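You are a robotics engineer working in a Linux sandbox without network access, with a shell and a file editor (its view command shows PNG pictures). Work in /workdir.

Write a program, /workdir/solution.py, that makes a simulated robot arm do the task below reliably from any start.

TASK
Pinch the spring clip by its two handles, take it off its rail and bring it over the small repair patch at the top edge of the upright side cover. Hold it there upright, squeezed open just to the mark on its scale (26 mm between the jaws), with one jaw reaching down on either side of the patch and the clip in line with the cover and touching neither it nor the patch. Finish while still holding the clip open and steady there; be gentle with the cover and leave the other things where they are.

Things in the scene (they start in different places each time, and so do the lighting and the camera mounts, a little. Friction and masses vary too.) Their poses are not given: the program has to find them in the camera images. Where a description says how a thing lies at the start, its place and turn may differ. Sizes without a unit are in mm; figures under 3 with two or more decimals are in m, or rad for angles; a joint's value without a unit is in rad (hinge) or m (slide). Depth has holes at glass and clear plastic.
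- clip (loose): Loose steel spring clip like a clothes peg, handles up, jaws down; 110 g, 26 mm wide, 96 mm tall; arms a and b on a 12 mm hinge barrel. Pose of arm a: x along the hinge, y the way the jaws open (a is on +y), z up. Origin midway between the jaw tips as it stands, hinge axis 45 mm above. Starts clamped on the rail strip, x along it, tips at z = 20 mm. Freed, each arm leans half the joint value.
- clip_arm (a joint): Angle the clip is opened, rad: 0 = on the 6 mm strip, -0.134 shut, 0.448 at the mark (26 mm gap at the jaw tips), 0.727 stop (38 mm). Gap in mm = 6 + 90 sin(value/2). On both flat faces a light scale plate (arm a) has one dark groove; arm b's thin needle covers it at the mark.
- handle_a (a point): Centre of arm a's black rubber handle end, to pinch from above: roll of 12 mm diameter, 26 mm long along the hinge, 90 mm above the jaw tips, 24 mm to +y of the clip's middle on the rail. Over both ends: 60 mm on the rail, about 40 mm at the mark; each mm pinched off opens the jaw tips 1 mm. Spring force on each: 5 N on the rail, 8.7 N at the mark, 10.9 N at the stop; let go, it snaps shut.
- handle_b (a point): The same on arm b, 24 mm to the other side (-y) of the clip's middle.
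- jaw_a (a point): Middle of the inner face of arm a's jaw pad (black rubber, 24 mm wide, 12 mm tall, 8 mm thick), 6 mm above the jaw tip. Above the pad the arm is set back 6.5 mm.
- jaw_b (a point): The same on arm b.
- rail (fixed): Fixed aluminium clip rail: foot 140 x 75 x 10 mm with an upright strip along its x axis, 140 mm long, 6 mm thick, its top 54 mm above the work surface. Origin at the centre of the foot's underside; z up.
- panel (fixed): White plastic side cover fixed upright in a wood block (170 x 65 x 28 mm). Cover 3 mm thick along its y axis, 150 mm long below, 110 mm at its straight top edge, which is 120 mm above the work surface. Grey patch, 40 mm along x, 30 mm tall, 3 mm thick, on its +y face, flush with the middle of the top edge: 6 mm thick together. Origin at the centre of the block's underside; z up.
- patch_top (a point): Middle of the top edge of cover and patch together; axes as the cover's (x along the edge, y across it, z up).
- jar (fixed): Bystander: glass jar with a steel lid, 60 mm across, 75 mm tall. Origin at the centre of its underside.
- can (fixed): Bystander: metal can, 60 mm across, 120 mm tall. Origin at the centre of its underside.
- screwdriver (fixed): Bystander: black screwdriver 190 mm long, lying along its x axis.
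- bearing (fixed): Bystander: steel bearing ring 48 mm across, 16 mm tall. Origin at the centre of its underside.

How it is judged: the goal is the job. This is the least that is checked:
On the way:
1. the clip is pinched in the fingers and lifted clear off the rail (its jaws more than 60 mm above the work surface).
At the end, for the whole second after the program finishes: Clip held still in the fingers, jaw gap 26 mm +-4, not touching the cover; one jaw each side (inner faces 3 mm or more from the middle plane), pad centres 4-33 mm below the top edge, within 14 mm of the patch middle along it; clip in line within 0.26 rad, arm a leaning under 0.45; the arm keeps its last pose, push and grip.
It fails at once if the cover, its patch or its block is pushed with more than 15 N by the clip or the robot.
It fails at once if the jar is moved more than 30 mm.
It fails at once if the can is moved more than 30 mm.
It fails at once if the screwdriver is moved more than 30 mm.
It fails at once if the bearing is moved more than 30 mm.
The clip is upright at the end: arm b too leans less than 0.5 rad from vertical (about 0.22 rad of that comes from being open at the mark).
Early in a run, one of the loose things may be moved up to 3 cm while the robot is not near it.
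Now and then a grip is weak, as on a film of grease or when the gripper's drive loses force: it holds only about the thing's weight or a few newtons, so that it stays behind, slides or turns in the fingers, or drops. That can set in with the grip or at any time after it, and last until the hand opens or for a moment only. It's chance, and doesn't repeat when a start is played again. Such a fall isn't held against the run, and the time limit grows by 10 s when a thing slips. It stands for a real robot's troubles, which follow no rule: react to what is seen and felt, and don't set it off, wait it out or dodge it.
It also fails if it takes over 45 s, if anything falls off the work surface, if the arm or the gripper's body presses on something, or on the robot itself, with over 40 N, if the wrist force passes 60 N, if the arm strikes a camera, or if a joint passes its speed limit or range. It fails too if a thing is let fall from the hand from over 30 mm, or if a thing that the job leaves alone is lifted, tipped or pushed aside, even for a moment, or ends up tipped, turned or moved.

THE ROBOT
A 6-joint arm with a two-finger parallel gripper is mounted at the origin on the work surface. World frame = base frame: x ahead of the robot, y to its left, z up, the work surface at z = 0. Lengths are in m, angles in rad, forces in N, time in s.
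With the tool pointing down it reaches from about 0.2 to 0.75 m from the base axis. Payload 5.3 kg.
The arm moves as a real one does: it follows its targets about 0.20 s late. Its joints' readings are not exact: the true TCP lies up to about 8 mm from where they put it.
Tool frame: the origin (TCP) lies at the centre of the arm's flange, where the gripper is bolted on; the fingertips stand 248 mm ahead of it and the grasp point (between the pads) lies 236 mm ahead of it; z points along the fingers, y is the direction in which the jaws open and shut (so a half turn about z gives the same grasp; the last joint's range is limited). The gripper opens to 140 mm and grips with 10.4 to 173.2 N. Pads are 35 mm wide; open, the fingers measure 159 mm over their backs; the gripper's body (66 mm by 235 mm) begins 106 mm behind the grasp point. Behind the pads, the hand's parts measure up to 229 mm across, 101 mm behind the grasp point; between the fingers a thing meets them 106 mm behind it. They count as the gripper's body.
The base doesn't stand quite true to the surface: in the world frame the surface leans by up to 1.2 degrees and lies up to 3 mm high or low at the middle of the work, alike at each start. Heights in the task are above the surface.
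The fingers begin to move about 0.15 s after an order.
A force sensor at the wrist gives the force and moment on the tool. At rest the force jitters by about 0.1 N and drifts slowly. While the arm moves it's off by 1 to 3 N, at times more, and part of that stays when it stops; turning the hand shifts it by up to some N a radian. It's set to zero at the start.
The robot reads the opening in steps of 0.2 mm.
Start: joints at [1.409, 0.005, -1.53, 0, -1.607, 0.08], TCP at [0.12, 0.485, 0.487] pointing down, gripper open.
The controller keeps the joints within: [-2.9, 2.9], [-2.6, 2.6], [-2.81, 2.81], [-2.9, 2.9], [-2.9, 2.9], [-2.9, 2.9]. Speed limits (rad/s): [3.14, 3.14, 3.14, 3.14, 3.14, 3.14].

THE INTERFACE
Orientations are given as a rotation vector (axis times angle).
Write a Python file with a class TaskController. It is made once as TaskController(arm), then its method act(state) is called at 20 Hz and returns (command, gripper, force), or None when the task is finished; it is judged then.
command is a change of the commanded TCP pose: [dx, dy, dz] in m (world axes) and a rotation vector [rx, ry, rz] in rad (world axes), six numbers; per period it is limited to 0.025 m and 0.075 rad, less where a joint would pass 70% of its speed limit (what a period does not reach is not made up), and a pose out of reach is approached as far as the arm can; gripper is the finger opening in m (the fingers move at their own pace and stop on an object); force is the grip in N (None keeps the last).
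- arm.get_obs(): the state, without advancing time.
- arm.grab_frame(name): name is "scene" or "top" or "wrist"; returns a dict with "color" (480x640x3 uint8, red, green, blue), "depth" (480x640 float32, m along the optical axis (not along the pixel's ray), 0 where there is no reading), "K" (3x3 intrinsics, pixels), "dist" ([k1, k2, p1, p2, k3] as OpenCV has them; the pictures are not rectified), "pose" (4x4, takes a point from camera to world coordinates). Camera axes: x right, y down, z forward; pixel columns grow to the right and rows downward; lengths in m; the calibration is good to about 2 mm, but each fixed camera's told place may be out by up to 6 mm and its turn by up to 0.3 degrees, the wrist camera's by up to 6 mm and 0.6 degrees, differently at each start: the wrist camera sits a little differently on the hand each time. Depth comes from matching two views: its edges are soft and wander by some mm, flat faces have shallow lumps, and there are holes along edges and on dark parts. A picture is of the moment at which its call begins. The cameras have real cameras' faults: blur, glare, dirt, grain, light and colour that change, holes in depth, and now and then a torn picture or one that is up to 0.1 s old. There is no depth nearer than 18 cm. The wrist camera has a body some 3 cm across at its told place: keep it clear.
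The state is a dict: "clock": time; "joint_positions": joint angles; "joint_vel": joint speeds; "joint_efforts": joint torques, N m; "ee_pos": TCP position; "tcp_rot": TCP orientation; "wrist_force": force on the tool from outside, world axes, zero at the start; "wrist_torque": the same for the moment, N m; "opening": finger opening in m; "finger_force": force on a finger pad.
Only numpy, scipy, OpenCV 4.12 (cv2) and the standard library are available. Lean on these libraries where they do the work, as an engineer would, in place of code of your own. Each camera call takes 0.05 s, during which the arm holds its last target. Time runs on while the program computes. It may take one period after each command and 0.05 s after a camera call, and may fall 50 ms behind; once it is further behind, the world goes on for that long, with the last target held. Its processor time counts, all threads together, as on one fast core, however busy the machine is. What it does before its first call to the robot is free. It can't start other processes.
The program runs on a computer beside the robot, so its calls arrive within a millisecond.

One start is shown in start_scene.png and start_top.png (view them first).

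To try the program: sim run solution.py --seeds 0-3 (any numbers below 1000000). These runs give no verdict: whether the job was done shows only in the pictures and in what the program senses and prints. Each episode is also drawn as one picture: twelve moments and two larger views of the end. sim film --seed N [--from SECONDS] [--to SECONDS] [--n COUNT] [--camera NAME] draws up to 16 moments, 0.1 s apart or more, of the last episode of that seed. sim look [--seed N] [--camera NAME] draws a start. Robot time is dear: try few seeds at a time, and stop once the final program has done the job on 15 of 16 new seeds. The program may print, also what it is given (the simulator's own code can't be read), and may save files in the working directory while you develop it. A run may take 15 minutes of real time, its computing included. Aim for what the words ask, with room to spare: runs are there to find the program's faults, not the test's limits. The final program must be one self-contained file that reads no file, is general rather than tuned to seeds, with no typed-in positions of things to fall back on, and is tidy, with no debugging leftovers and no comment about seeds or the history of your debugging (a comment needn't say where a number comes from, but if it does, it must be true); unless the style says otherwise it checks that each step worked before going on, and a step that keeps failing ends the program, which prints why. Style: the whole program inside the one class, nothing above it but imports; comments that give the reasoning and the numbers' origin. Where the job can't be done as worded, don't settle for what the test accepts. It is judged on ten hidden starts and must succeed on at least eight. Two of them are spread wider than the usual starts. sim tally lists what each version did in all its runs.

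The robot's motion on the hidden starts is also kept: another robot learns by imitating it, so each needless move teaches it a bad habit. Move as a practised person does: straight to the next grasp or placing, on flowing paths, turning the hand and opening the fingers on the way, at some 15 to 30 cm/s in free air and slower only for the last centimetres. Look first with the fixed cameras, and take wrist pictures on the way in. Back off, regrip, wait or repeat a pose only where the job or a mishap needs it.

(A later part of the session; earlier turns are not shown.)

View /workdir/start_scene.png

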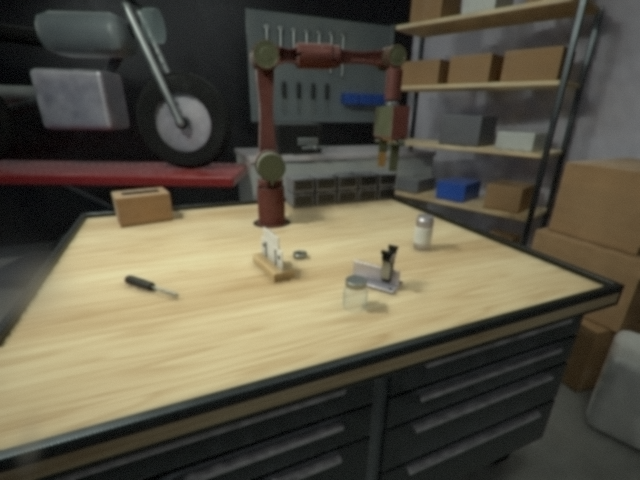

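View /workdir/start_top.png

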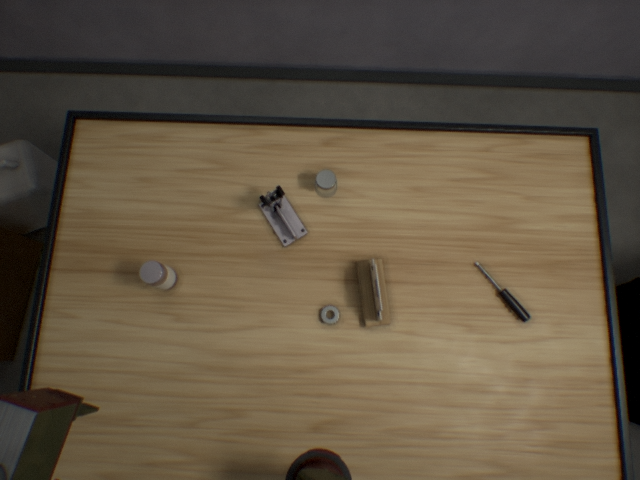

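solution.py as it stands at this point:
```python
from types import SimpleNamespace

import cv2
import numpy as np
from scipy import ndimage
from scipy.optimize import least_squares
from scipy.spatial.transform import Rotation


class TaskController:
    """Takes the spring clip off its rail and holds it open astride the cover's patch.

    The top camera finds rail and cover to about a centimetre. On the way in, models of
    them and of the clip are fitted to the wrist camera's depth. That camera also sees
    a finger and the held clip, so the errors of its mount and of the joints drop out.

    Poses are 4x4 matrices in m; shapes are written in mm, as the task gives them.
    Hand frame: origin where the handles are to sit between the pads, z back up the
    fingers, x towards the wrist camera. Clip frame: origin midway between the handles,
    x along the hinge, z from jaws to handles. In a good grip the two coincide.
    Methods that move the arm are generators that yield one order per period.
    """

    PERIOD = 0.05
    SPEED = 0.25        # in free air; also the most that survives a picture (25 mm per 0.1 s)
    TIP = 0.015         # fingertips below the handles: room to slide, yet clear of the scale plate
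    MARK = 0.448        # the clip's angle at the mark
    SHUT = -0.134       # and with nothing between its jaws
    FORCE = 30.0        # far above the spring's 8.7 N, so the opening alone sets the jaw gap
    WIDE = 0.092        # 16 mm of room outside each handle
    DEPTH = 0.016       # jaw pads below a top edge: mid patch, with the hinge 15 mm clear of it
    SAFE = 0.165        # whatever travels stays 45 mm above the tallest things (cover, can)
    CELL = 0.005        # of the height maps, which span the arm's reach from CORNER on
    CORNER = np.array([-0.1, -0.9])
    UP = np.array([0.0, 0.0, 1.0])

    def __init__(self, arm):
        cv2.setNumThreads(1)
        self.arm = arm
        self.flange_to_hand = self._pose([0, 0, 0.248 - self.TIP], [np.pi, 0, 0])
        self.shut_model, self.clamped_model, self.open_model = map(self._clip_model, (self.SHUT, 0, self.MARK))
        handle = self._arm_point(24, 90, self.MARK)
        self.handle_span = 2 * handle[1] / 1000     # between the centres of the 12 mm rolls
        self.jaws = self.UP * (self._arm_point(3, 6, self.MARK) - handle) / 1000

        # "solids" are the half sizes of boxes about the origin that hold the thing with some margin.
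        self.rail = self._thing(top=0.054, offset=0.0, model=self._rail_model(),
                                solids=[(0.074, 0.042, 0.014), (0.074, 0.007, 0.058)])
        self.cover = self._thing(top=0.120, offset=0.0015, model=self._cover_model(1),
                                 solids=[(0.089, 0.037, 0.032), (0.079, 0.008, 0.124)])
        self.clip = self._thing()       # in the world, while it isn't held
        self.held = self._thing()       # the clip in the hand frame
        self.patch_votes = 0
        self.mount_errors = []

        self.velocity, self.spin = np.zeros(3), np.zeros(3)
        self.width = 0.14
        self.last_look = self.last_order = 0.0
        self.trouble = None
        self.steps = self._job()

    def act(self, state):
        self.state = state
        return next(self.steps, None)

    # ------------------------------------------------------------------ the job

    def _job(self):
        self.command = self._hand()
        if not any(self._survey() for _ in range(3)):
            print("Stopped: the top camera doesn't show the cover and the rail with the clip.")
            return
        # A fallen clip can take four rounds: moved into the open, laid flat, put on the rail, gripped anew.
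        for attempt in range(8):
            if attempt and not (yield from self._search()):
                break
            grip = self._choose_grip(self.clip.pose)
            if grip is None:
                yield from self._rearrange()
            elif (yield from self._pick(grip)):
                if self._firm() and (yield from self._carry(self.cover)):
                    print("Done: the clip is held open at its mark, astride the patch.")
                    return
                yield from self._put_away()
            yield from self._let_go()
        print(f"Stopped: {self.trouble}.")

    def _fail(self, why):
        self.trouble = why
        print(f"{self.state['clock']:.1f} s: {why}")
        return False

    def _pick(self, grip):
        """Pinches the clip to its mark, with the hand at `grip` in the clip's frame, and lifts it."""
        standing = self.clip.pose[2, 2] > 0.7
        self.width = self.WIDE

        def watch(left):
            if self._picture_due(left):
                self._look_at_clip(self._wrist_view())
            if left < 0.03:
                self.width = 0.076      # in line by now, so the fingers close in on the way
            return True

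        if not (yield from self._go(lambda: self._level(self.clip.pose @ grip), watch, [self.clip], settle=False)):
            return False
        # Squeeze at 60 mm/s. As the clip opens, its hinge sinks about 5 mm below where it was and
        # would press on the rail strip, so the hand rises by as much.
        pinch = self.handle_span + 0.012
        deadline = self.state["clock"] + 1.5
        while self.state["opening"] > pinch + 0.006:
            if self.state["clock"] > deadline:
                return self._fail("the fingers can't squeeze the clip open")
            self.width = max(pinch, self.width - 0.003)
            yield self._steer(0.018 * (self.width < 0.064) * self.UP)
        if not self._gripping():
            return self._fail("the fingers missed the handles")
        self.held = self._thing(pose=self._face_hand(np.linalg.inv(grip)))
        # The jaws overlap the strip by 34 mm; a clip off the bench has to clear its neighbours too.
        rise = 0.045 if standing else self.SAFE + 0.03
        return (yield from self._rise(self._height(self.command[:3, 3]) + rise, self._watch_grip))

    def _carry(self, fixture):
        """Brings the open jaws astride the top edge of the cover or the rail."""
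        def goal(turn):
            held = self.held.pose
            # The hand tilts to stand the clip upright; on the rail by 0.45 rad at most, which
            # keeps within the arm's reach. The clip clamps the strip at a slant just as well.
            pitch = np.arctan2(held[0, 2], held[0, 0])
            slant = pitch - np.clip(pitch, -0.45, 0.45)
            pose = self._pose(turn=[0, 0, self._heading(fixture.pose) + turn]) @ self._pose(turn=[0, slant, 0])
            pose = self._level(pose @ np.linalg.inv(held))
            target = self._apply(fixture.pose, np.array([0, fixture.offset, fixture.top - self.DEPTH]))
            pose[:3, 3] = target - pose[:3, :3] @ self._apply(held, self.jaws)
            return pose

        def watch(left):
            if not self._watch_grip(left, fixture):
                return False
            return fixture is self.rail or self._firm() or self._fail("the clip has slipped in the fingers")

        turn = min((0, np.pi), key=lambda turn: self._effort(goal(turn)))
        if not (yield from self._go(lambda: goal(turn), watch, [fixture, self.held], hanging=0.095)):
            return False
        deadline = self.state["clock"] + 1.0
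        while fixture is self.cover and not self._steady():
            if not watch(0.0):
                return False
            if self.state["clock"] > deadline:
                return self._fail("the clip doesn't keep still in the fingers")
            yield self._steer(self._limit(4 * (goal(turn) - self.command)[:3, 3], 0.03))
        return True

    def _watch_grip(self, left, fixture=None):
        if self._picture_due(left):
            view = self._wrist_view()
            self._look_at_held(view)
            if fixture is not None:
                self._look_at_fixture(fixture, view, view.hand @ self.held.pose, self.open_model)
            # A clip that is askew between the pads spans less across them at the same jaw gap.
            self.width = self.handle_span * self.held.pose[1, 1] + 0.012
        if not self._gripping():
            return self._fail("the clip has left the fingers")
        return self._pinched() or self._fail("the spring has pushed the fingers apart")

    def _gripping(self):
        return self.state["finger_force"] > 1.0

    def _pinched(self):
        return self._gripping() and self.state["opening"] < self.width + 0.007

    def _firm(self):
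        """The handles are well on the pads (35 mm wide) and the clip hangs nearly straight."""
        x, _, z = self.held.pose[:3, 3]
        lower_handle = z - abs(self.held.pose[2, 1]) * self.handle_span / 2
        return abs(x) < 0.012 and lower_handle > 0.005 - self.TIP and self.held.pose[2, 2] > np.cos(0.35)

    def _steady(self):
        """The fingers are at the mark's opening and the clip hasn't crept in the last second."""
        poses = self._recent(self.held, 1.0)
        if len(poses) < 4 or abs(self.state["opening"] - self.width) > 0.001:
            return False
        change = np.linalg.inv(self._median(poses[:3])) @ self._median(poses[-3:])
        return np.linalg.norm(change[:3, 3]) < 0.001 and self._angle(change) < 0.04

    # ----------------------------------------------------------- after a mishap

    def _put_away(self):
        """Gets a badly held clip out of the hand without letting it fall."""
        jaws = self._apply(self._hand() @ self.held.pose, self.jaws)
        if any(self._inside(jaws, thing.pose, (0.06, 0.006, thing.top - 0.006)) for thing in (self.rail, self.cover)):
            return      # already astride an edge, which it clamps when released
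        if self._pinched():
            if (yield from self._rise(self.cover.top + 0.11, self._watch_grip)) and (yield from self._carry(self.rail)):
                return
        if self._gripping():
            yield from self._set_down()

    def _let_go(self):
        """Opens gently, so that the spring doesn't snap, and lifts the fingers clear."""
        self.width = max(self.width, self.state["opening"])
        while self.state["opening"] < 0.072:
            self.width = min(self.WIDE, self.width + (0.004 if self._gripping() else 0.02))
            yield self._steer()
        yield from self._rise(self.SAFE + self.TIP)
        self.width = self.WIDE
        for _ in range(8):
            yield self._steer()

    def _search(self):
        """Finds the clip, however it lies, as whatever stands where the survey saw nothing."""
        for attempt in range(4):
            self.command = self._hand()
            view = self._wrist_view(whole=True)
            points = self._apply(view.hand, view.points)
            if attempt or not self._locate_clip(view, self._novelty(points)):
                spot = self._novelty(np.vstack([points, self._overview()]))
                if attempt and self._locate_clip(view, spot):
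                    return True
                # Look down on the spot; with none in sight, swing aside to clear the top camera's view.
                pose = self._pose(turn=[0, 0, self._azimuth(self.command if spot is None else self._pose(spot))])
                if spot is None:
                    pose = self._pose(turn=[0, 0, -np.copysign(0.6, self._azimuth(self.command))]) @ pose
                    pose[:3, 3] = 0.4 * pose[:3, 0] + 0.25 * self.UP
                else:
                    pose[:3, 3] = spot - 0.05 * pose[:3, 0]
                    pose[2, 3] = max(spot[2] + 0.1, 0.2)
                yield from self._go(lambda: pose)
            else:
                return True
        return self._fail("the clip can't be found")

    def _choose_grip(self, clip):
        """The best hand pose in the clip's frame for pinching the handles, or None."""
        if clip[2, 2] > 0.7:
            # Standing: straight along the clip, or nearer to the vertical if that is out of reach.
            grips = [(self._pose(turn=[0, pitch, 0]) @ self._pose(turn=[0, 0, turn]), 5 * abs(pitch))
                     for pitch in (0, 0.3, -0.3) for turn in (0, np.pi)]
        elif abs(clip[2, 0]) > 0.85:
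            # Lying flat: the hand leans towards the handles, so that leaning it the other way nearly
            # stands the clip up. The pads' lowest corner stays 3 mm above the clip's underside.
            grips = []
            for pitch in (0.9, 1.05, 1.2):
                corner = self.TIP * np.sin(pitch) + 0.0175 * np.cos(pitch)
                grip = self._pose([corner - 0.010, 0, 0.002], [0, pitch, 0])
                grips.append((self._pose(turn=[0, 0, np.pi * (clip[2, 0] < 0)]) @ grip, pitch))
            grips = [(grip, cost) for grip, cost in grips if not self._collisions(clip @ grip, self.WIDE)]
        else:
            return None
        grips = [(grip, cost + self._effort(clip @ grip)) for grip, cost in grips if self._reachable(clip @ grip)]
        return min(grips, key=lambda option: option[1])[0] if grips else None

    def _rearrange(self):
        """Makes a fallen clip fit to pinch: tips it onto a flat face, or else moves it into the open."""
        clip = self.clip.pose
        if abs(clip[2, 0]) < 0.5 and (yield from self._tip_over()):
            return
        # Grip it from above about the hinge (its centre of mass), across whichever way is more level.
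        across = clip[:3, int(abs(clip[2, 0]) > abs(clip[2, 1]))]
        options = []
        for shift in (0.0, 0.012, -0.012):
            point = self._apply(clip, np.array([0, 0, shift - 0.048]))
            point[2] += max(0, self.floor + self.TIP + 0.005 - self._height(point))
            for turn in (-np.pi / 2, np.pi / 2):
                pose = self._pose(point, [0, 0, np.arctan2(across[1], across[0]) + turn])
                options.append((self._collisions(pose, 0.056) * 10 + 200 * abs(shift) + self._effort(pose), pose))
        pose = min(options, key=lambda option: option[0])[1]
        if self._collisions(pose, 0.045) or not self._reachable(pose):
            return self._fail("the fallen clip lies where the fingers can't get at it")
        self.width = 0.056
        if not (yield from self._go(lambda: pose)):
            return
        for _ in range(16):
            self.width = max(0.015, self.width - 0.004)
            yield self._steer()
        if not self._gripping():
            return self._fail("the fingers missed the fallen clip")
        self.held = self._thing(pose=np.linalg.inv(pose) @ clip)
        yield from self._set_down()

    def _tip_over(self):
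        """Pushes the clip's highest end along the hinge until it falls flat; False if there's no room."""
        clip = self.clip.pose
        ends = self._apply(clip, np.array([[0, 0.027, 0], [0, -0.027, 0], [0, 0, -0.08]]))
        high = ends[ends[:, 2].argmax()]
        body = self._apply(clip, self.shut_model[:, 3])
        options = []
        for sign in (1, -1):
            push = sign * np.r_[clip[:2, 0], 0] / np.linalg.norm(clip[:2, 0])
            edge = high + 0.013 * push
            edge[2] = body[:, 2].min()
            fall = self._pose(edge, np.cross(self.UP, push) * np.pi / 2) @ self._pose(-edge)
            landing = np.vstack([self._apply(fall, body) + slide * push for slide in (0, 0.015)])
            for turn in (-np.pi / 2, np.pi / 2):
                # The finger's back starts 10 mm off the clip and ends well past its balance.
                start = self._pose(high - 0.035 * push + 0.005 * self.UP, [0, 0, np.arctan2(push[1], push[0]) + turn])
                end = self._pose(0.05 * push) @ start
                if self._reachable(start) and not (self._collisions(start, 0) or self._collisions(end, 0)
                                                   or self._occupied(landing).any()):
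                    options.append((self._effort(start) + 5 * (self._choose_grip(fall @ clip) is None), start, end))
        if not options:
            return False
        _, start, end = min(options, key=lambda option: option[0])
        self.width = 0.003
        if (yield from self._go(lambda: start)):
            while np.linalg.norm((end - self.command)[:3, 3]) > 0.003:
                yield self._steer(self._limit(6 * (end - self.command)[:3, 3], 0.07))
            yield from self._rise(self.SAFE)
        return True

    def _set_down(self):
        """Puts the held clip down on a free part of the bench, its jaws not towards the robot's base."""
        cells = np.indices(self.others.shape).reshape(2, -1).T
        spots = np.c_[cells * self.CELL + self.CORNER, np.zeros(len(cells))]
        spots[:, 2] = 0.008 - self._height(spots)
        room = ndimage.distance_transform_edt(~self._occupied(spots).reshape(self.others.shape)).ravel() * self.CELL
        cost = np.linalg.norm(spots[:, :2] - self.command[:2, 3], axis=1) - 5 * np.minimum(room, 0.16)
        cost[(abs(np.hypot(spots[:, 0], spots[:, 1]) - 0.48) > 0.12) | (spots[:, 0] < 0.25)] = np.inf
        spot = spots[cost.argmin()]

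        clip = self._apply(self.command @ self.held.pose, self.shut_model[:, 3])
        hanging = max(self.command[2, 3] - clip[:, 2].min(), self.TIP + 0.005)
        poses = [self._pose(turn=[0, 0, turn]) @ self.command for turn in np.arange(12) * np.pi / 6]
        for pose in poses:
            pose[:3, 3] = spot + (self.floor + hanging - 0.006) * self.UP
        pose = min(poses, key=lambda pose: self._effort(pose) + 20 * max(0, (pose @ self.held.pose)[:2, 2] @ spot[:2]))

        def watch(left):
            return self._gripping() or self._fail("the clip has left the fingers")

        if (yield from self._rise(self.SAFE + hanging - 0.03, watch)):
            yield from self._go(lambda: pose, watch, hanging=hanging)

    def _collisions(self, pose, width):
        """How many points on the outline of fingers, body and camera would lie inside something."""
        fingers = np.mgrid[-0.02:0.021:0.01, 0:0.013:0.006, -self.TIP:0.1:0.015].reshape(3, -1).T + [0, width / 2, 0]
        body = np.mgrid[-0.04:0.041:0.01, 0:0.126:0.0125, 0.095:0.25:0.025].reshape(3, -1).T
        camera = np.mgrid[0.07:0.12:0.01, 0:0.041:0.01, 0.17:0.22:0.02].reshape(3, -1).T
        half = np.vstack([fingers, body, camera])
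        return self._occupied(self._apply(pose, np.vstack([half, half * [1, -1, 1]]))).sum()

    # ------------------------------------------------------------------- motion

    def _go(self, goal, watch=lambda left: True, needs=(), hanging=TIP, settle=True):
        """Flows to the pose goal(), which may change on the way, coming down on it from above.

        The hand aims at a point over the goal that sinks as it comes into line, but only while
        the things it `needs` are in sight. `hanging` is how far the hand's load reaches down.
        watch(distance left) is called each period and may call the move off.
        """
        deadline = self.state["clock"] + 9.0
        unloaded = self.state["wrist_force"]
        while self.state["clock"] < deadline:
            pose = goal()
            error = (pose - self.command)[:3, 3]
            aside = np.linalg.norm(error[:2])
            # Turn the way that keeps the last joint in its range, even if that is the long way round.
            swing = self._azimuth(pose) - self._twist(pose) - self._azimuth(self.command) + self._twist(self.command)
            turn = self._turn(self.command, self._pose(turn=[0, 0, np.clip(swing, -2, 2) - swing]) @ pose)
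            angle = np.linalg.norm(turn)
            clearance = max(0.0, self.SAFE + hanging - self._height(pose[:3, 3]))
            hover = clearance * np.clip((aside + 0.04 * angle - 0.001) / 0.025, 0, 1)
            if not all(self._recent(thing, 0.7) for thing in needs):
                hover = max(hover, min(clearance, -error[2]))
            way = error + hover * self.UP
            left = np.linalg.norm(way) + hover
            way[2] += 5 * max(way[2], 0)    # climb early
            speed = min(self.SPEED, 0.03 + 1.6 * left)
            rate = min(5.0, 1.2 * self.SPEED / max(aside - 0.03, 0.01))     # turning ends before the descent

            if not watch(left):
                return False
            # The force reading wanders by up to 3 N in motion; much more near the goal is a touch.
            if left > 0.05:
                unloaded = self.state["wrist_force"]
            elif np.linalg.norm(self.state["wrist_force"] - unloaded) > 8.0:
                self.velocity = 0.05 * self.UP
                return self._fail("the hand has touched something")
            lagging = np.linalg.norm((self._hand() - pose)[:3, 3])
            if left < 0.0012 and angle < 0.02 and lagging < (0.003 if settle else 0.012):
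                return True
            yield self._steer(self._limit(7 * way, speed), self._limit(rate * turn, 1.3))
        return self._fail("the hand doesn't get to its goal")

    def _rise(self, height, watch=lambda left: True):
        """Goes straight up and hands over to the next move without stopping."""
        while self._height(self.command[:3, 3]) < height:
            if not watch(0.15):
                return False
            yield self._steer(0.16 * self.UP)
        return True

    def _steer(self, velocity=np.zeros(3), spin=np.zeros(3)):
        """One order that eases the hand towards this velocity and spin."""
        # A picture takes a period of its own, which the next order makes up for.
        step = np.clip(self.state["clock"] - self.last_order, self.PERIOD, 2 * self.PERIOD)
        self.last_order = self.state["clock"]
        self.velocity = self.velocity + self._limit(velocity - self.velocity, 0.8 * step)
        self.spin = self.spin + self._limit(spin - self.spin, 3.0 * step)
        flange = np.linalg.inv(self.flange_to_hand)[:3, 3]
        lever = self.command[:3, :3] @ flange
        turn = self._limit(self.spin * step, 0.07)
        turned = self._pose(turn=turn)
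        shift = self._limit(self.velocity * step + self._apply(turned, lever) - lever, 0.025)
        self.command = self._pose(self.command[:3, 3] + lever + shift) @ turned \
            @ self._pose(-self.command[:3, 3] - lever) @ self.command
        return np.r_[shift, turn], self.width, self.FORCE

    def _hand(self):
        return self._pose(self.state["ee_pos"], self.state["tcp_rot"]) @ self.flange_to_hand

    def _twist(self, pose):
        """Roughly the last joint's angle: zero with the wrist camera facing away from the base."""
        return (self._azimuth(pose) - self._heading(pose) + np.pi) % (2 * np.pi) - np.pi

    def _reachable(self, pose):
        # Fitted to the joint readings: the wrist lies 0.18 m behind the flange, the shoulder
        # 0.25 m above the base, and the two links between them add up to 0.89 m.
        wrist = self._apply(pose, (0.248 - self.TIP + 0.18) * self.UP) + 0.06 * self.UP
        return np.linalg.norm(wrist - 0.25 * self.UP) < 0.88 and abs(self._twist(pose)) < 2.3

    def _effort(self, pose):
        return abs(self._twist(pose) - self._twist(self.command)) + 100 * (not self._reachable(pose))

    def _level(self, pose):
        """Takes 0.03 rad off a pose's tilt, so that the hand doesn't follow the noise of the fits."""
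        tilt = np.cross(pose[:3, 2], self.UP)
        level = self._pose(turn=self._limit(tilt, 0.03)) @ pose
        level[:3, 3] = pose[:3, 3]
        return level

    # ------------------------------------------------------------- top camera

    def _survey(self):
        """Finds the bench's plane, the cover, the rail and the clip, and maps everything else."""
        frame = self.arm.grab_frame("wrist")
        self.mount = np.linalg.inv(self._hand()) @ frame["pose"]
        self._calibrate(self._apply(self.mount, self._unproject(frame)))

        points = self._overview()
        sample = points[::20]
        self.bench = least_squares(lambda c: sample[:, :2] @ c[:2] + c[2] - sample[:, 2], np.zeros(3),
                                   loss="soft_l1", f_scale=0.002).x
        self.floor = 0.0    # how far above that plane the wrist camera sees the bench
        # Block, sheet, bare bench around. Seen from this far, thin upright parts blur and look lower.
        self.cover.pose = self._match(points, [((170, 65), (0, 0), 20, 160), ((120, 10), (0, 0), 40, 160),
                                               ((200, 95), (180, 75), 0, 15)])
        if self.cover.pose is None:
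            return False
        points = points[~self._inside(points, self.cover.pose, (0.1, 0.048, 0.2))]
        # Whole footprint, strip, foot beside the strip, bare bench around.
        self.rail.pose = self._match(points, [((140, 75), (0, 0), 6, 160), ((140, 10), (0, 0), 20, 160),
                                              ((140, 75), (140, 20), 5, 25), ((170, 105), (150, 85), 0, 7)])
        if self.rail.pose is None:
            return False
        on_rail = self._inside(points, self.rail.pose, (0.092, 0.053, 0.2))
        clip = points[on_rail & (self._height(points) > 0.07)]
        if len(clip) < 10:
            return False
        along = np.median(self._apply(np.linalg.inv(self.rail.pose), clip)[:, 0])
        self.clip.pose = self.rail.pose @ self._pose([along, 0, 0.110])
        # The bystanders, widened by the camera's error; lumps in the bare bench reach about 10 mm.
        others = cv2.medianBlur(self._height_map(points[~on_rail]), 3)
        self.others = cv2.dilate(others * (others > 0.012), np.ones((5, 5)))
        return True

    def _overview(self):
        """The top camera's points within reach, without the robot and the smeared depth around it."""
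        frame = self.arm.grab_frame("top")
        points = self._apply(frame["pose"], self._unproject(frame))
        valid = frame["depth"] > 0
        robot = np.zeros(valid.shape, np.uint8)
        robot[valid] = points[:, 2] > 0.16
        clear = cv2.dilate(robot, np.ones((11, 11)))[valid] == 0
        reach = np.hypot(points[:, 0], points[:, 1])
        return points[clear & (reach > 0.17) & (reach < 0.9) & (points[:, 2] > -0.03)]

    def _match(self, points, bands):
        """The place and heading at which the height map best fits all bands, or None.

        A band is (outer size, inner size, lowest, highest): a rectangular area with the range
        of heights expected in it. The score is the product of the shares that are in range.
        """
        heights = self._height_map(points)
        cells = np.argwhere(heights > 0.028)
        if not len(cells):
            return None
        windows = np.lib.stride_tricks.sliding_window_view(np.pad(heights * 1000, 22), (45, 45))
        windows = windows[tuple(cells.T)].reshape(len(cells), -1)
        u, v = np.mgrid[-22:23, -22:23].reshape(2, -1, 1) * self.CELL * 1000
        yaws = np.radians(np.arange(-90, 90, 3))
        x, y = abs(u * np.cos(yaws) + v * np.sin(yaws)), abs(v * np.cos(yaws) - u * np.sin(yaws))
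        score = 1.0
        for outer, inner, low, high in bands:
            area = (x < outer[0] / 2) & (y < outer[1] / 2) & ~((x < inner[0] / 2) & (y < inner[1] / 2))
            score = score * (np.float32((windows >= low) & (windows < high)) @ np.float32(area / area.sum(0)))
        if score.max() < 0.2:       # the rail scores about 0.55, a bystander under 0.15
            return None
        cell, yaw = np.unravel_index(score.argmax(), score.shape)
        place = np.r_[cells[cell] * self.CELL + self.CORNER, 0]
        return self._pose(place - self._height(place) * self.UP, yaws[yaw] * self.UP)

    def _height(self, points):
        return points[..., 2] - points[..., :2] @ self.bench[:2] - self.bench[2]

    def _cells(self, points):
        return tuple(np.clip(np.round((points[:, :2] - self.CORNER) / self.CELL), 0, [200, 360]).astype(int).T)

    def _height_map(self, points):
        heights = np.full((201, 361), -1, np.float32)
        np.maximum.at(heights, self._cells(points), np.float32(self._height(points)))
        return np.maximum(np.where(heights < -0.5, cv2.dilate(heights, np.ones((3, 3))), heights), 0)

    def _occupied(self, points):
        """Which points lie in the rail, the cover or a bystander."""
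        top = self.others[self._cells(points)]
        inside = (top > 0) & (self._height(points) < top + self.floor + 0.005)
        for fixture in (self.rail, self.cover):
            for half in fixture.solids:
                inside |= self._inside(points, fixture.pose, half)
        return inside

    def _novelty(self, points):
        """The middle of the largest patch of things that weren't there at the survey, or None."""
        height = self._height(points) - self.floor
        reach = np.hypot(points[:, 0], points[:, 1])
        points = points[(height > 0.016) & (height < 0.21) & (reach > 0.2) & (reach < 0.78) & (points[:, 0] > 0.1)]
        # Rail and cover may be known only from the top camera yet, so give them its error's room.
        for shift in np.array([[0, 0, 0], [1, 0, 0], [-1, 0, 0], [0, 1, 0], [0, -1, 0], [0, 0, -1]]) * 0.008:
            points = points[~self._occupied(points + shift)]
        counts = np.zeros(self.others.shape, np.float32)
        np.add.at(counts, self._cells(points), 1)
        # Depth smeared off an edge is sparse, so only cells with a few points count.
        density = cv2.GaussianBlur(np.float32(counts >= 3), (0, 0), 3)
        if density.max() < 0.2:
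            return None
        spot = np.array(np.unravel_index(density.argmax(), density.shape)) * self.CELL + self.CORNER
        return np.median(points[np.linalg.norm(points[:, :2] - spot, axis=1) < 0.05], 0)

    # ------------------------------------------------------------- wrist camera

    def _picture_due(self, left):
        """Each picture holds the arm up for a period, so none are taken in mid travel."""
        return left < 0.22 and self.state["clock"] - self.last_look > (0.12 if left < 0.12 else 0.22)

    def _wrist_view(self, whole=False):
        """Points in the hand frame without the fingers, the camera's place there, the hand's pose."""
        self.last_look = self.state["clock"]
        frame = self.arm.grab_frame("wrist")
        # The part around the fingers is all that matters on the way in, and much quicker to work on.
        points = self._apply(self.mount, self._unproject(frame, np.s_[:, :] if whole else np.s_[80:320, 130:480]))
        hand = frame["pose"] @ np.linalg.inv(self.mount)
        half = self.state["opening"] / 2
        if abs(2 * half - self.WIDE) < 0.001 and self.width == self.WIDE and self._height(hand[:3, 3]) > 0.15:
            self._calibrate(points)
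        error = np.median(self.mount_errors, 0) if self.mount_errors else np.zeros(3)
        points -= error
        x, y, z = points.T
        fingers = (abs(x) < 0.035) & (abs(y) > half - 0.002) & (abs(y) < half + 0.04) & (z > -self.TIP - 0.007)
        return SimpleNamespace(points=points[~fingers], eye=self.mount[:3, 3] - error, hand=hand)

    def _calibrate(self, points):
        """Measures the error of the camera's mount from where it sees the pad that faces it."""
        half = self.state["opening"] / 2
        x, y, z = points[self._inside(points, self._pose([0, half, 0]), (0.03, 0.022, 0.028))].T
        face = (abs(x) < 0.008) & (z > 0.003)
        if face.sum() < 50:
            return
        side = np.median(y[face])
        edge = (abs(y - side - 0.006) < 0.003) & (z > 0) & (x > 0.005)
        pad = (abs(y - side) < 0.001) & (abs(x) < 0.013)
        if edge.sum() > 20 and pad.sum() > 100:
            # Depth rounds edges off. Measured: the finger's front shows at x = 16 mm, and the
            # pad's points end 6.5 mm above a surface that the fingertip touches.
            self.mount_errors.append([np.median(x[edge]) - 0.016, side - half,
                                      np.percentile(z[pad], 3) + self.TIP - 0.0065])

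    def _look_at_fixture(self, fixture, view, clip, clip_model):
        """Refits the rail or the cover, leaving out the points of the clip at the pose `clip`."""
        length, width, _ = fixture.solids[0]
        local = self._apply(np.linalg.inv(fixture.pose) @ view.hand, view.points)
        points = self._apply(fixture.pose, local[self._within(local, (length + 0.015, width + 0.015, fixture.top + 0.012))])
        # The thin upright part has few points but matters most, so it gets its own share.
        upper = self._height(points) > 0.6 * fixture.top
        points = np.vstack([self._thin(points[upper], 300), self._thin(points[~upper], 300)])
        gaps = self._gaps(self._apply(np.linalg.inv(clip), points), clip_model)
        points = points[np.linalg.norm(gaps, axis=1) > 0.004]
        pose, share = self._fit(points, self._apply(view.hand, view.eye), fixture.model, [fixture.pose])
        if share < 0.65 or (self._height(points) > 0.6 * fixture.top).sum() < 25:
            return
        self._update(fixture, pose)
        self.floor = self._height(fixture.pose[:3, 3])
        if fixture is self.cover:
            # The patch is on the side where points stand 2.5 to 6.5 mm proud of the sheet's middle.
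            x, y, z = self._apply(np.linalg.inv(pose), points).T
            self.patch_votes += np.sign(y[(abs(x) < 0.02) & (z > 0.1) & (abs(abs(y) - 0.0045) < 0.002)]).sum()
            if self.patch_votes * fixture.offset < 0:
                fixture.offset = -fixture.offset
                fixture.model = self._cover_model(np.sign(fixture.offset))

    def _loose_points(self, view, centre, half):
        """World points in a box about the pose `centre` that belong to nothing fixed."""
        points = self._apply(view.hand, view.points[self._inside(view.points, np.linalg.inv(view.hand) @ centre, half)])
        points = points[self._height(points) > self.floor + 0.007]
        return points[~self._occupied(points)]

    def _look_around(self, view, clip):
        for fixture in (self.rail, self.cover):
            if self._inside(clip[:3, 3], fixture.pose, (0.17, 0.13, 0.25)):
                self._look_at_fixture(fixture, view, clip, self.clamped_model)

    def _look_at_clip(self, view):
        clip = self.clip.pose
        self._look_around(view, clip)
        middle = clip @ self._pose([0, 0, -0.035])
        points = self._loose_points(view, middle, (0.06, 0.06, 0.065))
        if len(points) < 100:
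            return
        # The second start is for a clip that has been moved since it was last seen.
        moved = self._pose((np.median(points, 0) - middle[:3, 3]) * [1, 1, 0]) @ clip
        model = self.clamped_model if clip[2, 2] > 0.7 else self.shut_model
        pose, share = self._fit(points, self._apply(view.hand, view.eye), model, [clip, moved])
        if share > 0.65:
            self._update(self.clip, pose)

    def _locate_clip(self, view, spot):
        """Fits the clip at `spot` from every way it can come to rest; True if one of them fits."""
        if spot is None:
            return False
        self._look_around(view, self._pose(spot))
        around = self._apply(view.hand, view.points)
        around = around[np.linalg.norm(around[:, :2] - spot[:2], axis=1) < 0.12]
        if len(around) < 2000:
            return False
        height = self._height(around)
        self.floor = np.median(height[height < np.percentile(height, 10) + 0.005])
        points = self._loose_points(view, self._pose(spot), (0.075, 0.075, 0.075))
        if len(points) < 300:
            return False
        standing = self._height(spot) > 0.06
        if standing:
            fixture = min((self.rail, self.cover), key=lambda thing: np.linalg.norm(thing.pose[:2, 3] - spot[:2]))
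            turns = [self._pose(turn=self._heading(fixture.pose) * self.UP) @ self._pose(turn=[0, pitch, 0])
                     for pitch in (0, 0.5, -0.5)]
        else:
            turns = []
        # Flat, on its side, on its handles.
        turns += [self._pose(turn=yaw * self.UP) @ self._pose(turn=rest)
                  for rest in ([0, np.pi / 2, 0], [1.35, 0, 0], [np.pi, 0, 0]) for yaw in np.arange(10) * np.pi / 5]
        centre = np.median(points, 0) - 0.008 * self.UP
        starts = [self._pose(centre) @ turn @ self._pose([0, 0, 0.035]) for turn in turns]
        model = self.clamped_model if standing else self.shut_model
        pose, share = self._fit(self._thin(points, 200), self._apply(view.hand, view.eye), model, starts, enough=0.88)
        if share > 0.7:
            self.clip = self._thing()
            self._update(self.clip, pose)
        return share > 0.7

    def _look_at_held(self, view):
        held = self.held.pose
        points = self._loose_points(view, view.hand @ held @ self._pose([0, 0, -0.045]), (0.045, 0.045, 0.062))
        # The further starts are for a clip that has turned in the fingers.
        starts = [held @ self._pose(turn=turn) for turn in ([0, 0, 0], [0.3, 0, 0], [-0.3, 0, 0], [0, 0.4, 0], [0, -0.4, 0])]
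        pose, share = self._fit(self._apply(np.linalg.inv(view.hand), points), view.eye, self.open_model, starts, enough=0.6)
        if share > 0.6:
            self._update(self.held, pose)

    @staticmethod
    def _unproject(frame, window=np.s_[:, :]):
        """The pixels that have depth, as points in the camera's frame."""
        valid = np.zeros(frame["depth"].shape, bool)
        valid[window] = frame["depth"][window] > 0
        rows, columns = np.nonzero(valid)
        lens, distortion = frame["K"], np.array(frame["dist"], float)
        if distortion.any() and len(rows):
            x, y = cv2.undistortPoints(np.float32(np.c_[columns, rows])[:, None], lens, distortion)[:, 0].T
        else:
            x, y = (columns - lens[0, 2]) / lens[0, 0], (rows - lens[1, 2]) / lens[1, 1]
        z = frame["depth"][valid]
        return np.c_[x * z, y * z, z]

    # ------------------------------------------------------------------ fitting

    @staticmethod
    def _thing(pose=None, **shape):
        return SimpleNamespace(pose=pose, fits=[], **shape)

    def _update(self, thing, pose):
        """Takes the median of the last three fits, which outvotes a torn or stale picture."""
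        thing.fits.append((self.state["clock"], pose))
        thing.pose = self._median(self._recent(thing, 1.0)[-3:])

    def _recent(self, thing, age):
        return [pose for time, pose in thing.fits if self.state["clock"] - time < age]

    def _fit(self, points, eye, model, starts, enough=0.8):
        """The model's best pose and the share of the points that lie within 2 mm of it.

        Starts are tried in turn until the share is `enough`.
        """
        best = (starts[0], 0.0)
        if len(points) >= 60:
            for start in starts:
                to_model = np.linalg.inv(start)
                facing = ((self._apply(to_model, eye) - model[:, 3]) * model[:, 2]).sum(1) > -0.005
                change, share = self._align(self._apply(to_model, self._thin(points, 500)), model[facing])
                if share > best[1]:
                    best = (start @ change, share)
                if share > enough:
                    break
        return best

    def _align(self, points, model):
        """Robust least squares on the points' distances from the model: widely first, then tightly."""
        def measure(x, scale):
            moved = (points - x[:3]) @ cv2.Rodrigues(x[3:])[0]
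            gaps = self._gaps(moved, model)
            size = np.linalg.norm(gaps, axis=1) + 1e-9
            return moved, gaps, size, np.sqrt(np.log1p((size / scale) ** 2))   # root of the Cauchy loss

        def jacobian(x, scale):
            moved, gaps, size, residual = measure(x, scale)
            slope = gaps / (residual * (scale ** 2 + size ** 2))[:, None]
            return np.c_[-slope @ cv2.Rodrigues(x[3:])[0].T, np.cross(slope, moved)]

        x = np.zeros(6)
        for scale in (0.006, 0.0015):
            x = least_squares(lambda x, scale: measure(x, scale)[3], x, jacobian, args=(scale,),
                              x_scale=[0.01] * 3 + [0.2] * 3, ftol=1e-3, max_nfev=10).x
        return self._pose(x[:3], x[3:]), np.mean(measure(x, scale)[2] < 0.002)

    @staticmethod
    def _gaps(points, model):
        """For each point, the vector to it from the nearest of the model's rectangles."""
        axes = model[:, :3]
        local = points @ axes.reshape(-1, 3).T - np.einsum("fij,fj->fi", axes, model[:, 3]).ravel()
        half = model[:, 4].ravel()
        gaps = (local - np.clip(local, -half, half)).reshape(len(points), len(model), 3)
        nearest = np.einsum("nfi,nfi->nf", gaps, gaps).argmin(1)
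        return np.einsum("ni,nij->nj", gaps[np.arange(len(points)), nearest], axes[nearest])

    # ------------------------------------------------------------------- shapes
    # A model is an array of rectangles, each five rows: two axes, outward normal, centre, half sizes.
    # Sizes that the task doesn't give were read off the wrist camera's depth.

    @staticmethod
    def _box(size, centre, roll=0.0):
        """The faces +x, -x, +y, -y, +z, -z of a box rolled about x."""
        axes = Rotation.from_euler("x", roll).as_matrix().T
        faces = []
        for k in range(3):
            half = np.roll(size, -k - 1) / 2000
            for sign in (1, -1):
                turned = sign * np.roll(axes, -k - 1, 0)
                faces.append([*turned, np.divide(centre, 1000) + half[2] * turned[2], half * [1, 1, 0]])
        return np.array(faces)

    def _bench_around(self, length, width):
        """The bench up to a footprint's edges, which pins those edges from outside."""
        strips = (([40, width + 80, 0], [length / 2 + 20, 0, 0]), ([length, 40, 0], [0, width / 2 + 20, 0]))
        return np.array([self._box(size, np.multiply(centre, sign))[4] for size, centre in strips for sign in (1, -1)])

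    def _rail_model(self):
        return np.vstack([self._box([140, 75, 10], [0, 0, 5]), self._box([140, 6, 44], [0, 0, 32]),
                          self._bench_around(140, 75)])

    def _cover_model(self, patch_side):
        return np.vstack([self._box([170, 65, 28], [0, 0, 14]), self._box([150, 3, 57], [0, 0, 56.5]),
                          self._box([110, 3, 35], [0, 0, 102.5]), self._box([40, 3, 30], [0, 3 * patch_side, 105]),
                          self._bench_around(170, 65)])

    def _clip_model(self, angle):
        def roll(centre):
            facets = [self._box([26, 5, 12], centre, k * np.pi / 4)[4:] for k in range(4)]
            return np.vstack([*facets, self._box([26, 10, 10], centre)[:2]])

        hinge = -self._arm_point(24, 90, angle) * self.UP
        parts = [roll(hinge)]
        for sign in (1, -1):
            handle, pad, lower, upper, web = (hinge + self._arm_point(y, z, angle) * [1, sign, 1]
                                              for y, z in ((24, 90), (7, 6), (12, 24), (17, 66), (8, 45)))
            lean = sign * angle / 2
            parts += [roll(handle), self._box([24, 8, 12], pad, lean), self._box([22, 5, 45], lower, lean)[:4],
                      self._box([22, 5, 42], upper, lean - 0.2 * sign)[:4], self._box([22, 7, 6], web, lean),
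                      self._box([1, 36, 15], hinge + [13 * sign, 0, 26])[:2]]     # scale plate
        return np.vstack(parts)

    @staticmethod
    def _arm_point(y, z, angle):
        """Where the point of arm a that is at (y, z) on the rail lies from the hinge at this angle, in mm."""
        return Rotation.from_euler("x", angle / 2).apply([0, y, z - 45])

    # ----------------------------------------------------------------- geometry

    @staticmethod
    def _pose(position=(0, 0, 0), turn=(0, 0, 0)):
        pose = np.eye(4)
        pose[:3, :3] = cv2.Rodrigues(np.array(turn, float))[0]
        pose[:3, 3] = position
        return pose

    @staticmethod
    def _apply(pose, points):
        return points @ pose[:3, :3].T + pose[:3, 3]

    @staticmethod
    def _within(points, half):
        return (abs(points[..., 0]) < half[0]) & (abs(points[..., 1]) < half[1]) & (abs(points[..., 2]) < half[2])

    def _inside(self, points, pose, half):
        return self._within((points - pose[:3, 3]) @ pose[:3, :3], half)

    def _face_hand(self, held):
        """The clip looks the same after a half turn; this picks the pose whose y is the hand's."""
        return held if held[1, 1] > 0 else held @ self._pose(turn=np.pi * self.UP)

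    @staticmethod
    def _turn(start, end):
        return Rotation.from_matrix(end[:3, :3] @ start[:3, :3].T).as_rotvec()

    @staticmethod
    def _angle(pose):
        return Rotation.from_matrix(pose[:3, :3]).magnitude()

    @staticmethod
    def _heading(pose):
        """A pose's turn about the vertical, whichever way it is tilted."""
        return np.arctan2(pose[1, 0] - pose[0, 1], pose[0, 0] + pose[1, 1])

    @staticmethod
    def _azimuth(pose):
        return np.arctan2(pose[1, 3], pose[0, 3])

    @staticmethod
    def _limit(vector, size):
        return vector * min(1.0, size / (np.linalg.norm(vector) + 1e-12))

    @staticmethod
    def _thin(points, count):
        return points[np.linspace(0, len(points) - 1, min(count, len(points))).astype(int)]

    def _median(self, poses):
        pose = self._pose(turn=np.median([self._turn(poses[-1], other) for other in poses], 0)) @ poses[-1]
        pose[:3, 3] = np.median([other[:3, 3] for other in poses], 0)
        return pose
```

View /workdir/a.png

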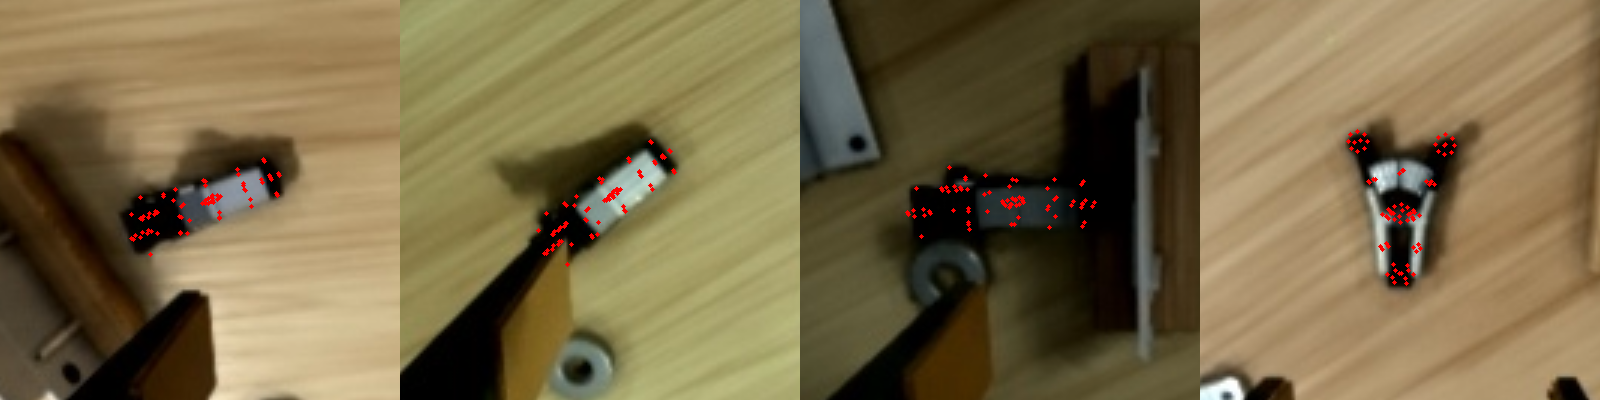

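```bash
cd /workdir; python3 - <<'E'
s=open('solution.py').read()
a=s.index('        for attempt in range(4):\n            self.command = self._hand()');b=s.index('        return self._fail("the clip can\'t be found")')
s=s[:a]+'''        for _ in range(4):
            view = self._wrist_view(whole=True)
            spot = self._novelty(np.vstack([self._apply(view.hand, view.points), self._overview()]))
            if spot is None:
                # Swing aside to clear the top camera's view.
                azimuth = self._azimuth(self.command)
                pose = self._pose(turn=(azimuth - np.copysign(0.6, azimuth)) * self.UP) @ self._pose([0.4, 0, 0.25])
            elif self._locate_clip(view, spot):
                return True
            else:
                # Put the wrist camera, which sits ahead of the fingers, above it.
                pose = self._pose(spot, np.arctan2(spot[1], spot[0]) * self.UP) @ self._pose([-0.05, 0, 0])
                pose[2, 3] = max(spot[2] + 0.1, 0.2)
            yield from self._go(lambda: pose)
'''+s[b:]
s=s.replace("(reach < 0.78)","(reach < 0.72)")
s=s.replace("if share > 0.7:","if share > 0.6:").replace("return share > 0.7","return share > 0.6").replace("        if share > 0.65:\n            self._update(self.clip","        if share > 0.6:\n            self._update(self.clip")
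s=s.replace('''        flange = np.linalg.inv''','''        # The controller drops what it can't reach, so at rest the tally of orders is set to the true pose.
        if np.linalg.norm(self.velocity) > 0.005 or np.linalg.norm(self.spin) > 0.03:
            self.last_moved = self.last_order
        elif self.last_order - self.last_moved > 0.8:
            self.command, self.last_moved = self._hand(), self.last_order
        flange = np.linalg.inv''')
s=s.replace("self.last_look = self.last_order = 0.0","self.last_look = self.last_order = self.last_moved = 0.0")
open('solution.py','w').write(s)
E
cat > drop.py <<'E'
_B2=TaskController
class TaskController(_B2):
    def inject(s,st,out):
        if not hasattr(s,'t0') and s.held.pose is not None: s.t0=st['clock']+np.random.default_rng(int(s.rail.pose[0,3]*1e5)).uniform(.3,2.2); print('drop at',s.t0)
        if out and hasattr(s,'t0') and s.t0<st['clock']<s.t0+.3: return out[0],.08,30
        return out
E
cat solution.py devtail.py drop.py > dev.py; sim run dev.py --seeds 10-13 | tee out.txt
```

```text
seed 10: ran (16.92 s, 0.32 s of it while the program computed)
  peaks (forces smoothed over 0.04 s; joint_speed as a share of its limit): {'wrist_N': 15.17, 'joint_speed': 0.25}
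  printed:
    drop at 6.003285678996471
    6.3 s: the spring has pushed the fingers apart
    6.3 _put_away 
    6.3 _set_down 
    6.3 s: the clip has left the fingers
    6.3 _let_go 
    6.8 _search 
    6.8 _pick [[-0.393, -0.14, 0.909], [0.555, -0.286, 0.092]]
    12.3 _carry 
    Done: the clip is held open at its mark, astride the patch.
    LOG /workdir/data/r_13407_24.pkl
seed 11: stopped at 45.00 s: out of time (45.0 s, 1.06 s of it while the program computed)
  peaks (forces smoothed over 0.04 s; joint_speed as a share of its limit): {'wrist_N': 3.76, 'joint_speed': 0.45}
  printed:
    drop at 6.867063486592093
    7.2 s: the spring has pushed the fingers apart
    7.2 _put_away 
    7.2 _set_down 
    7.2 s: the clip has left the fingers
    7.2 _let_go 
    7.7 _search 
    7.7 _rearrange [[-0.115, 0.968, 0.223], [0.439, 0.139, 0.058]]
    7.7 _tip_over 
    11.2 _let_go 
    12.0 _search 
    12.0 _rearrange [[-0.146, 0.956, 0.254], [0.445, 0.196, 0.04]]
    12.0 _tip_over 
    15.6 _let_go 
    16.4 _search 
    16.4 _rearrange [[0.36, 0.896, 0.259], [0.483, 0.199, 0.04]]
    16.4 _tip_over 
    20.1 _let_go 
    21.0 _search 
    21.0 _rearrange [[-0.161, 0.987, 0.018], [0.418, 0.218, 0.02]]
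    24.1 _set_down 
    27.4 _let_go 
    29.4 _search 
    29.4 _pick [[-0.639, 0.769, 0.002], [0.508, 0.151, 0.02]]
    33.8 _put_away 
    33.8 _carry 
    37.2 _let_go 
    38.6 _search 
    38.6 _pick [[-0.398, 0.269, 0.877], [0.437, -0.249, 0.122]]
    41.4 _carry 
seed 12: ran (34.71 s, 0.96 s of it while the program computed)
  peaks (forces smoothed over 0.04 s; joint_speed as a share of its limit): {'wrist_N': 14.64, 'joint_speed': 0.52}
  printed:
    drop at 5.162180295280178
    5.5 s: the spring has pushed the fingers apart
    5.5 _put_away 
    5.5 _set_down 
    5.5 s: the clip has left the fingers
    5.5 _let_go 
    6.0 _search 
    6.0 _rearrange [[-0.548, -0.717, 0.431], [0.48, -0.11, 0.07]]
    6.0 _tip_over 
    9.6 _set_down 
    12.9 s: the hand has touched something
    12.9 _let_go 
    14.8 _search 
    14.8 _rearrange [[-0.891, -0.368, 0.265], [0.319, -0.297, 0.042]]
    14.8 _tip_over 
    18.1 _let_go 
    19.1 _search 
    19.1 _pick [[-0.678, -0.735, 0.026], [0.345, -0.356, 0.021]]
    23.3 _put_away 
    23.3 _carry 
    26.8 _let_go 
    28.3 _search 
    28.3 _pick [[-0.471, 0.109, 0.875], [0.541, 0.051, 0.121]]
    31.0 _carry 
    Done: the clip is held open at its mark, astride the patch.
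    LOG /workdir/data/r_13410_25.pkl
seed 13: ran (37.98 s, 0.98 s of it while the program computed)
  peaks (forces smoothed over 0.04 s; joint_speed as a share of its limit): {'wrist_N': 3.64, 'joint_speed': 0.59}
  printed:
    drop at 4.569870326500853
    4.8 s: the spring has pushed the fingers apart
    4.8 _put_away 
    4.8 _set_down 
    4.9 s: the clip has left the fingers
    4.9 _let_go 
    5.3 _search 
    5.3 _rearrange [[-0.272, -0.962, -0.007], [0.479, -0.082, 0.045]]
    5.3 _tip_over 
    9.5 _let_go 
    10.4 _search 
    10.4 _rearrange [[-0.432, -0.902, 0.002], [0.442, -0.113, 0.021]]
    13.4 _set_down 
    17.5 _let_go 
    19.5 _search 
    19.5 _pick [[-0.443, -0.897, 0.007], [0.573, -0.113, 0.021]]
    26.1 _put_away 
    26.1 _carry 
    28.9 _let_go 
    30.4 _search 
    30.4 _pick [[-0.588, 0.165, 0.792], [0.446, 0.142, 0.116]]
    33.5 _carry 
    Done: the clip is held open at its mark, astride the patch.
    LOG /workdir/data/r_13408_26.pkl
seed 10 drawn, picture: /workdir/pics/film_29_10.png
seed 11 drawn, picture: /workdir/pics/film_29_11.png
seed 12 drawn, picture: /workdir/pics/film_29_12.png
seed 13 drawn, picture: /workdir/pics/film_29_13.png
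4 run
```

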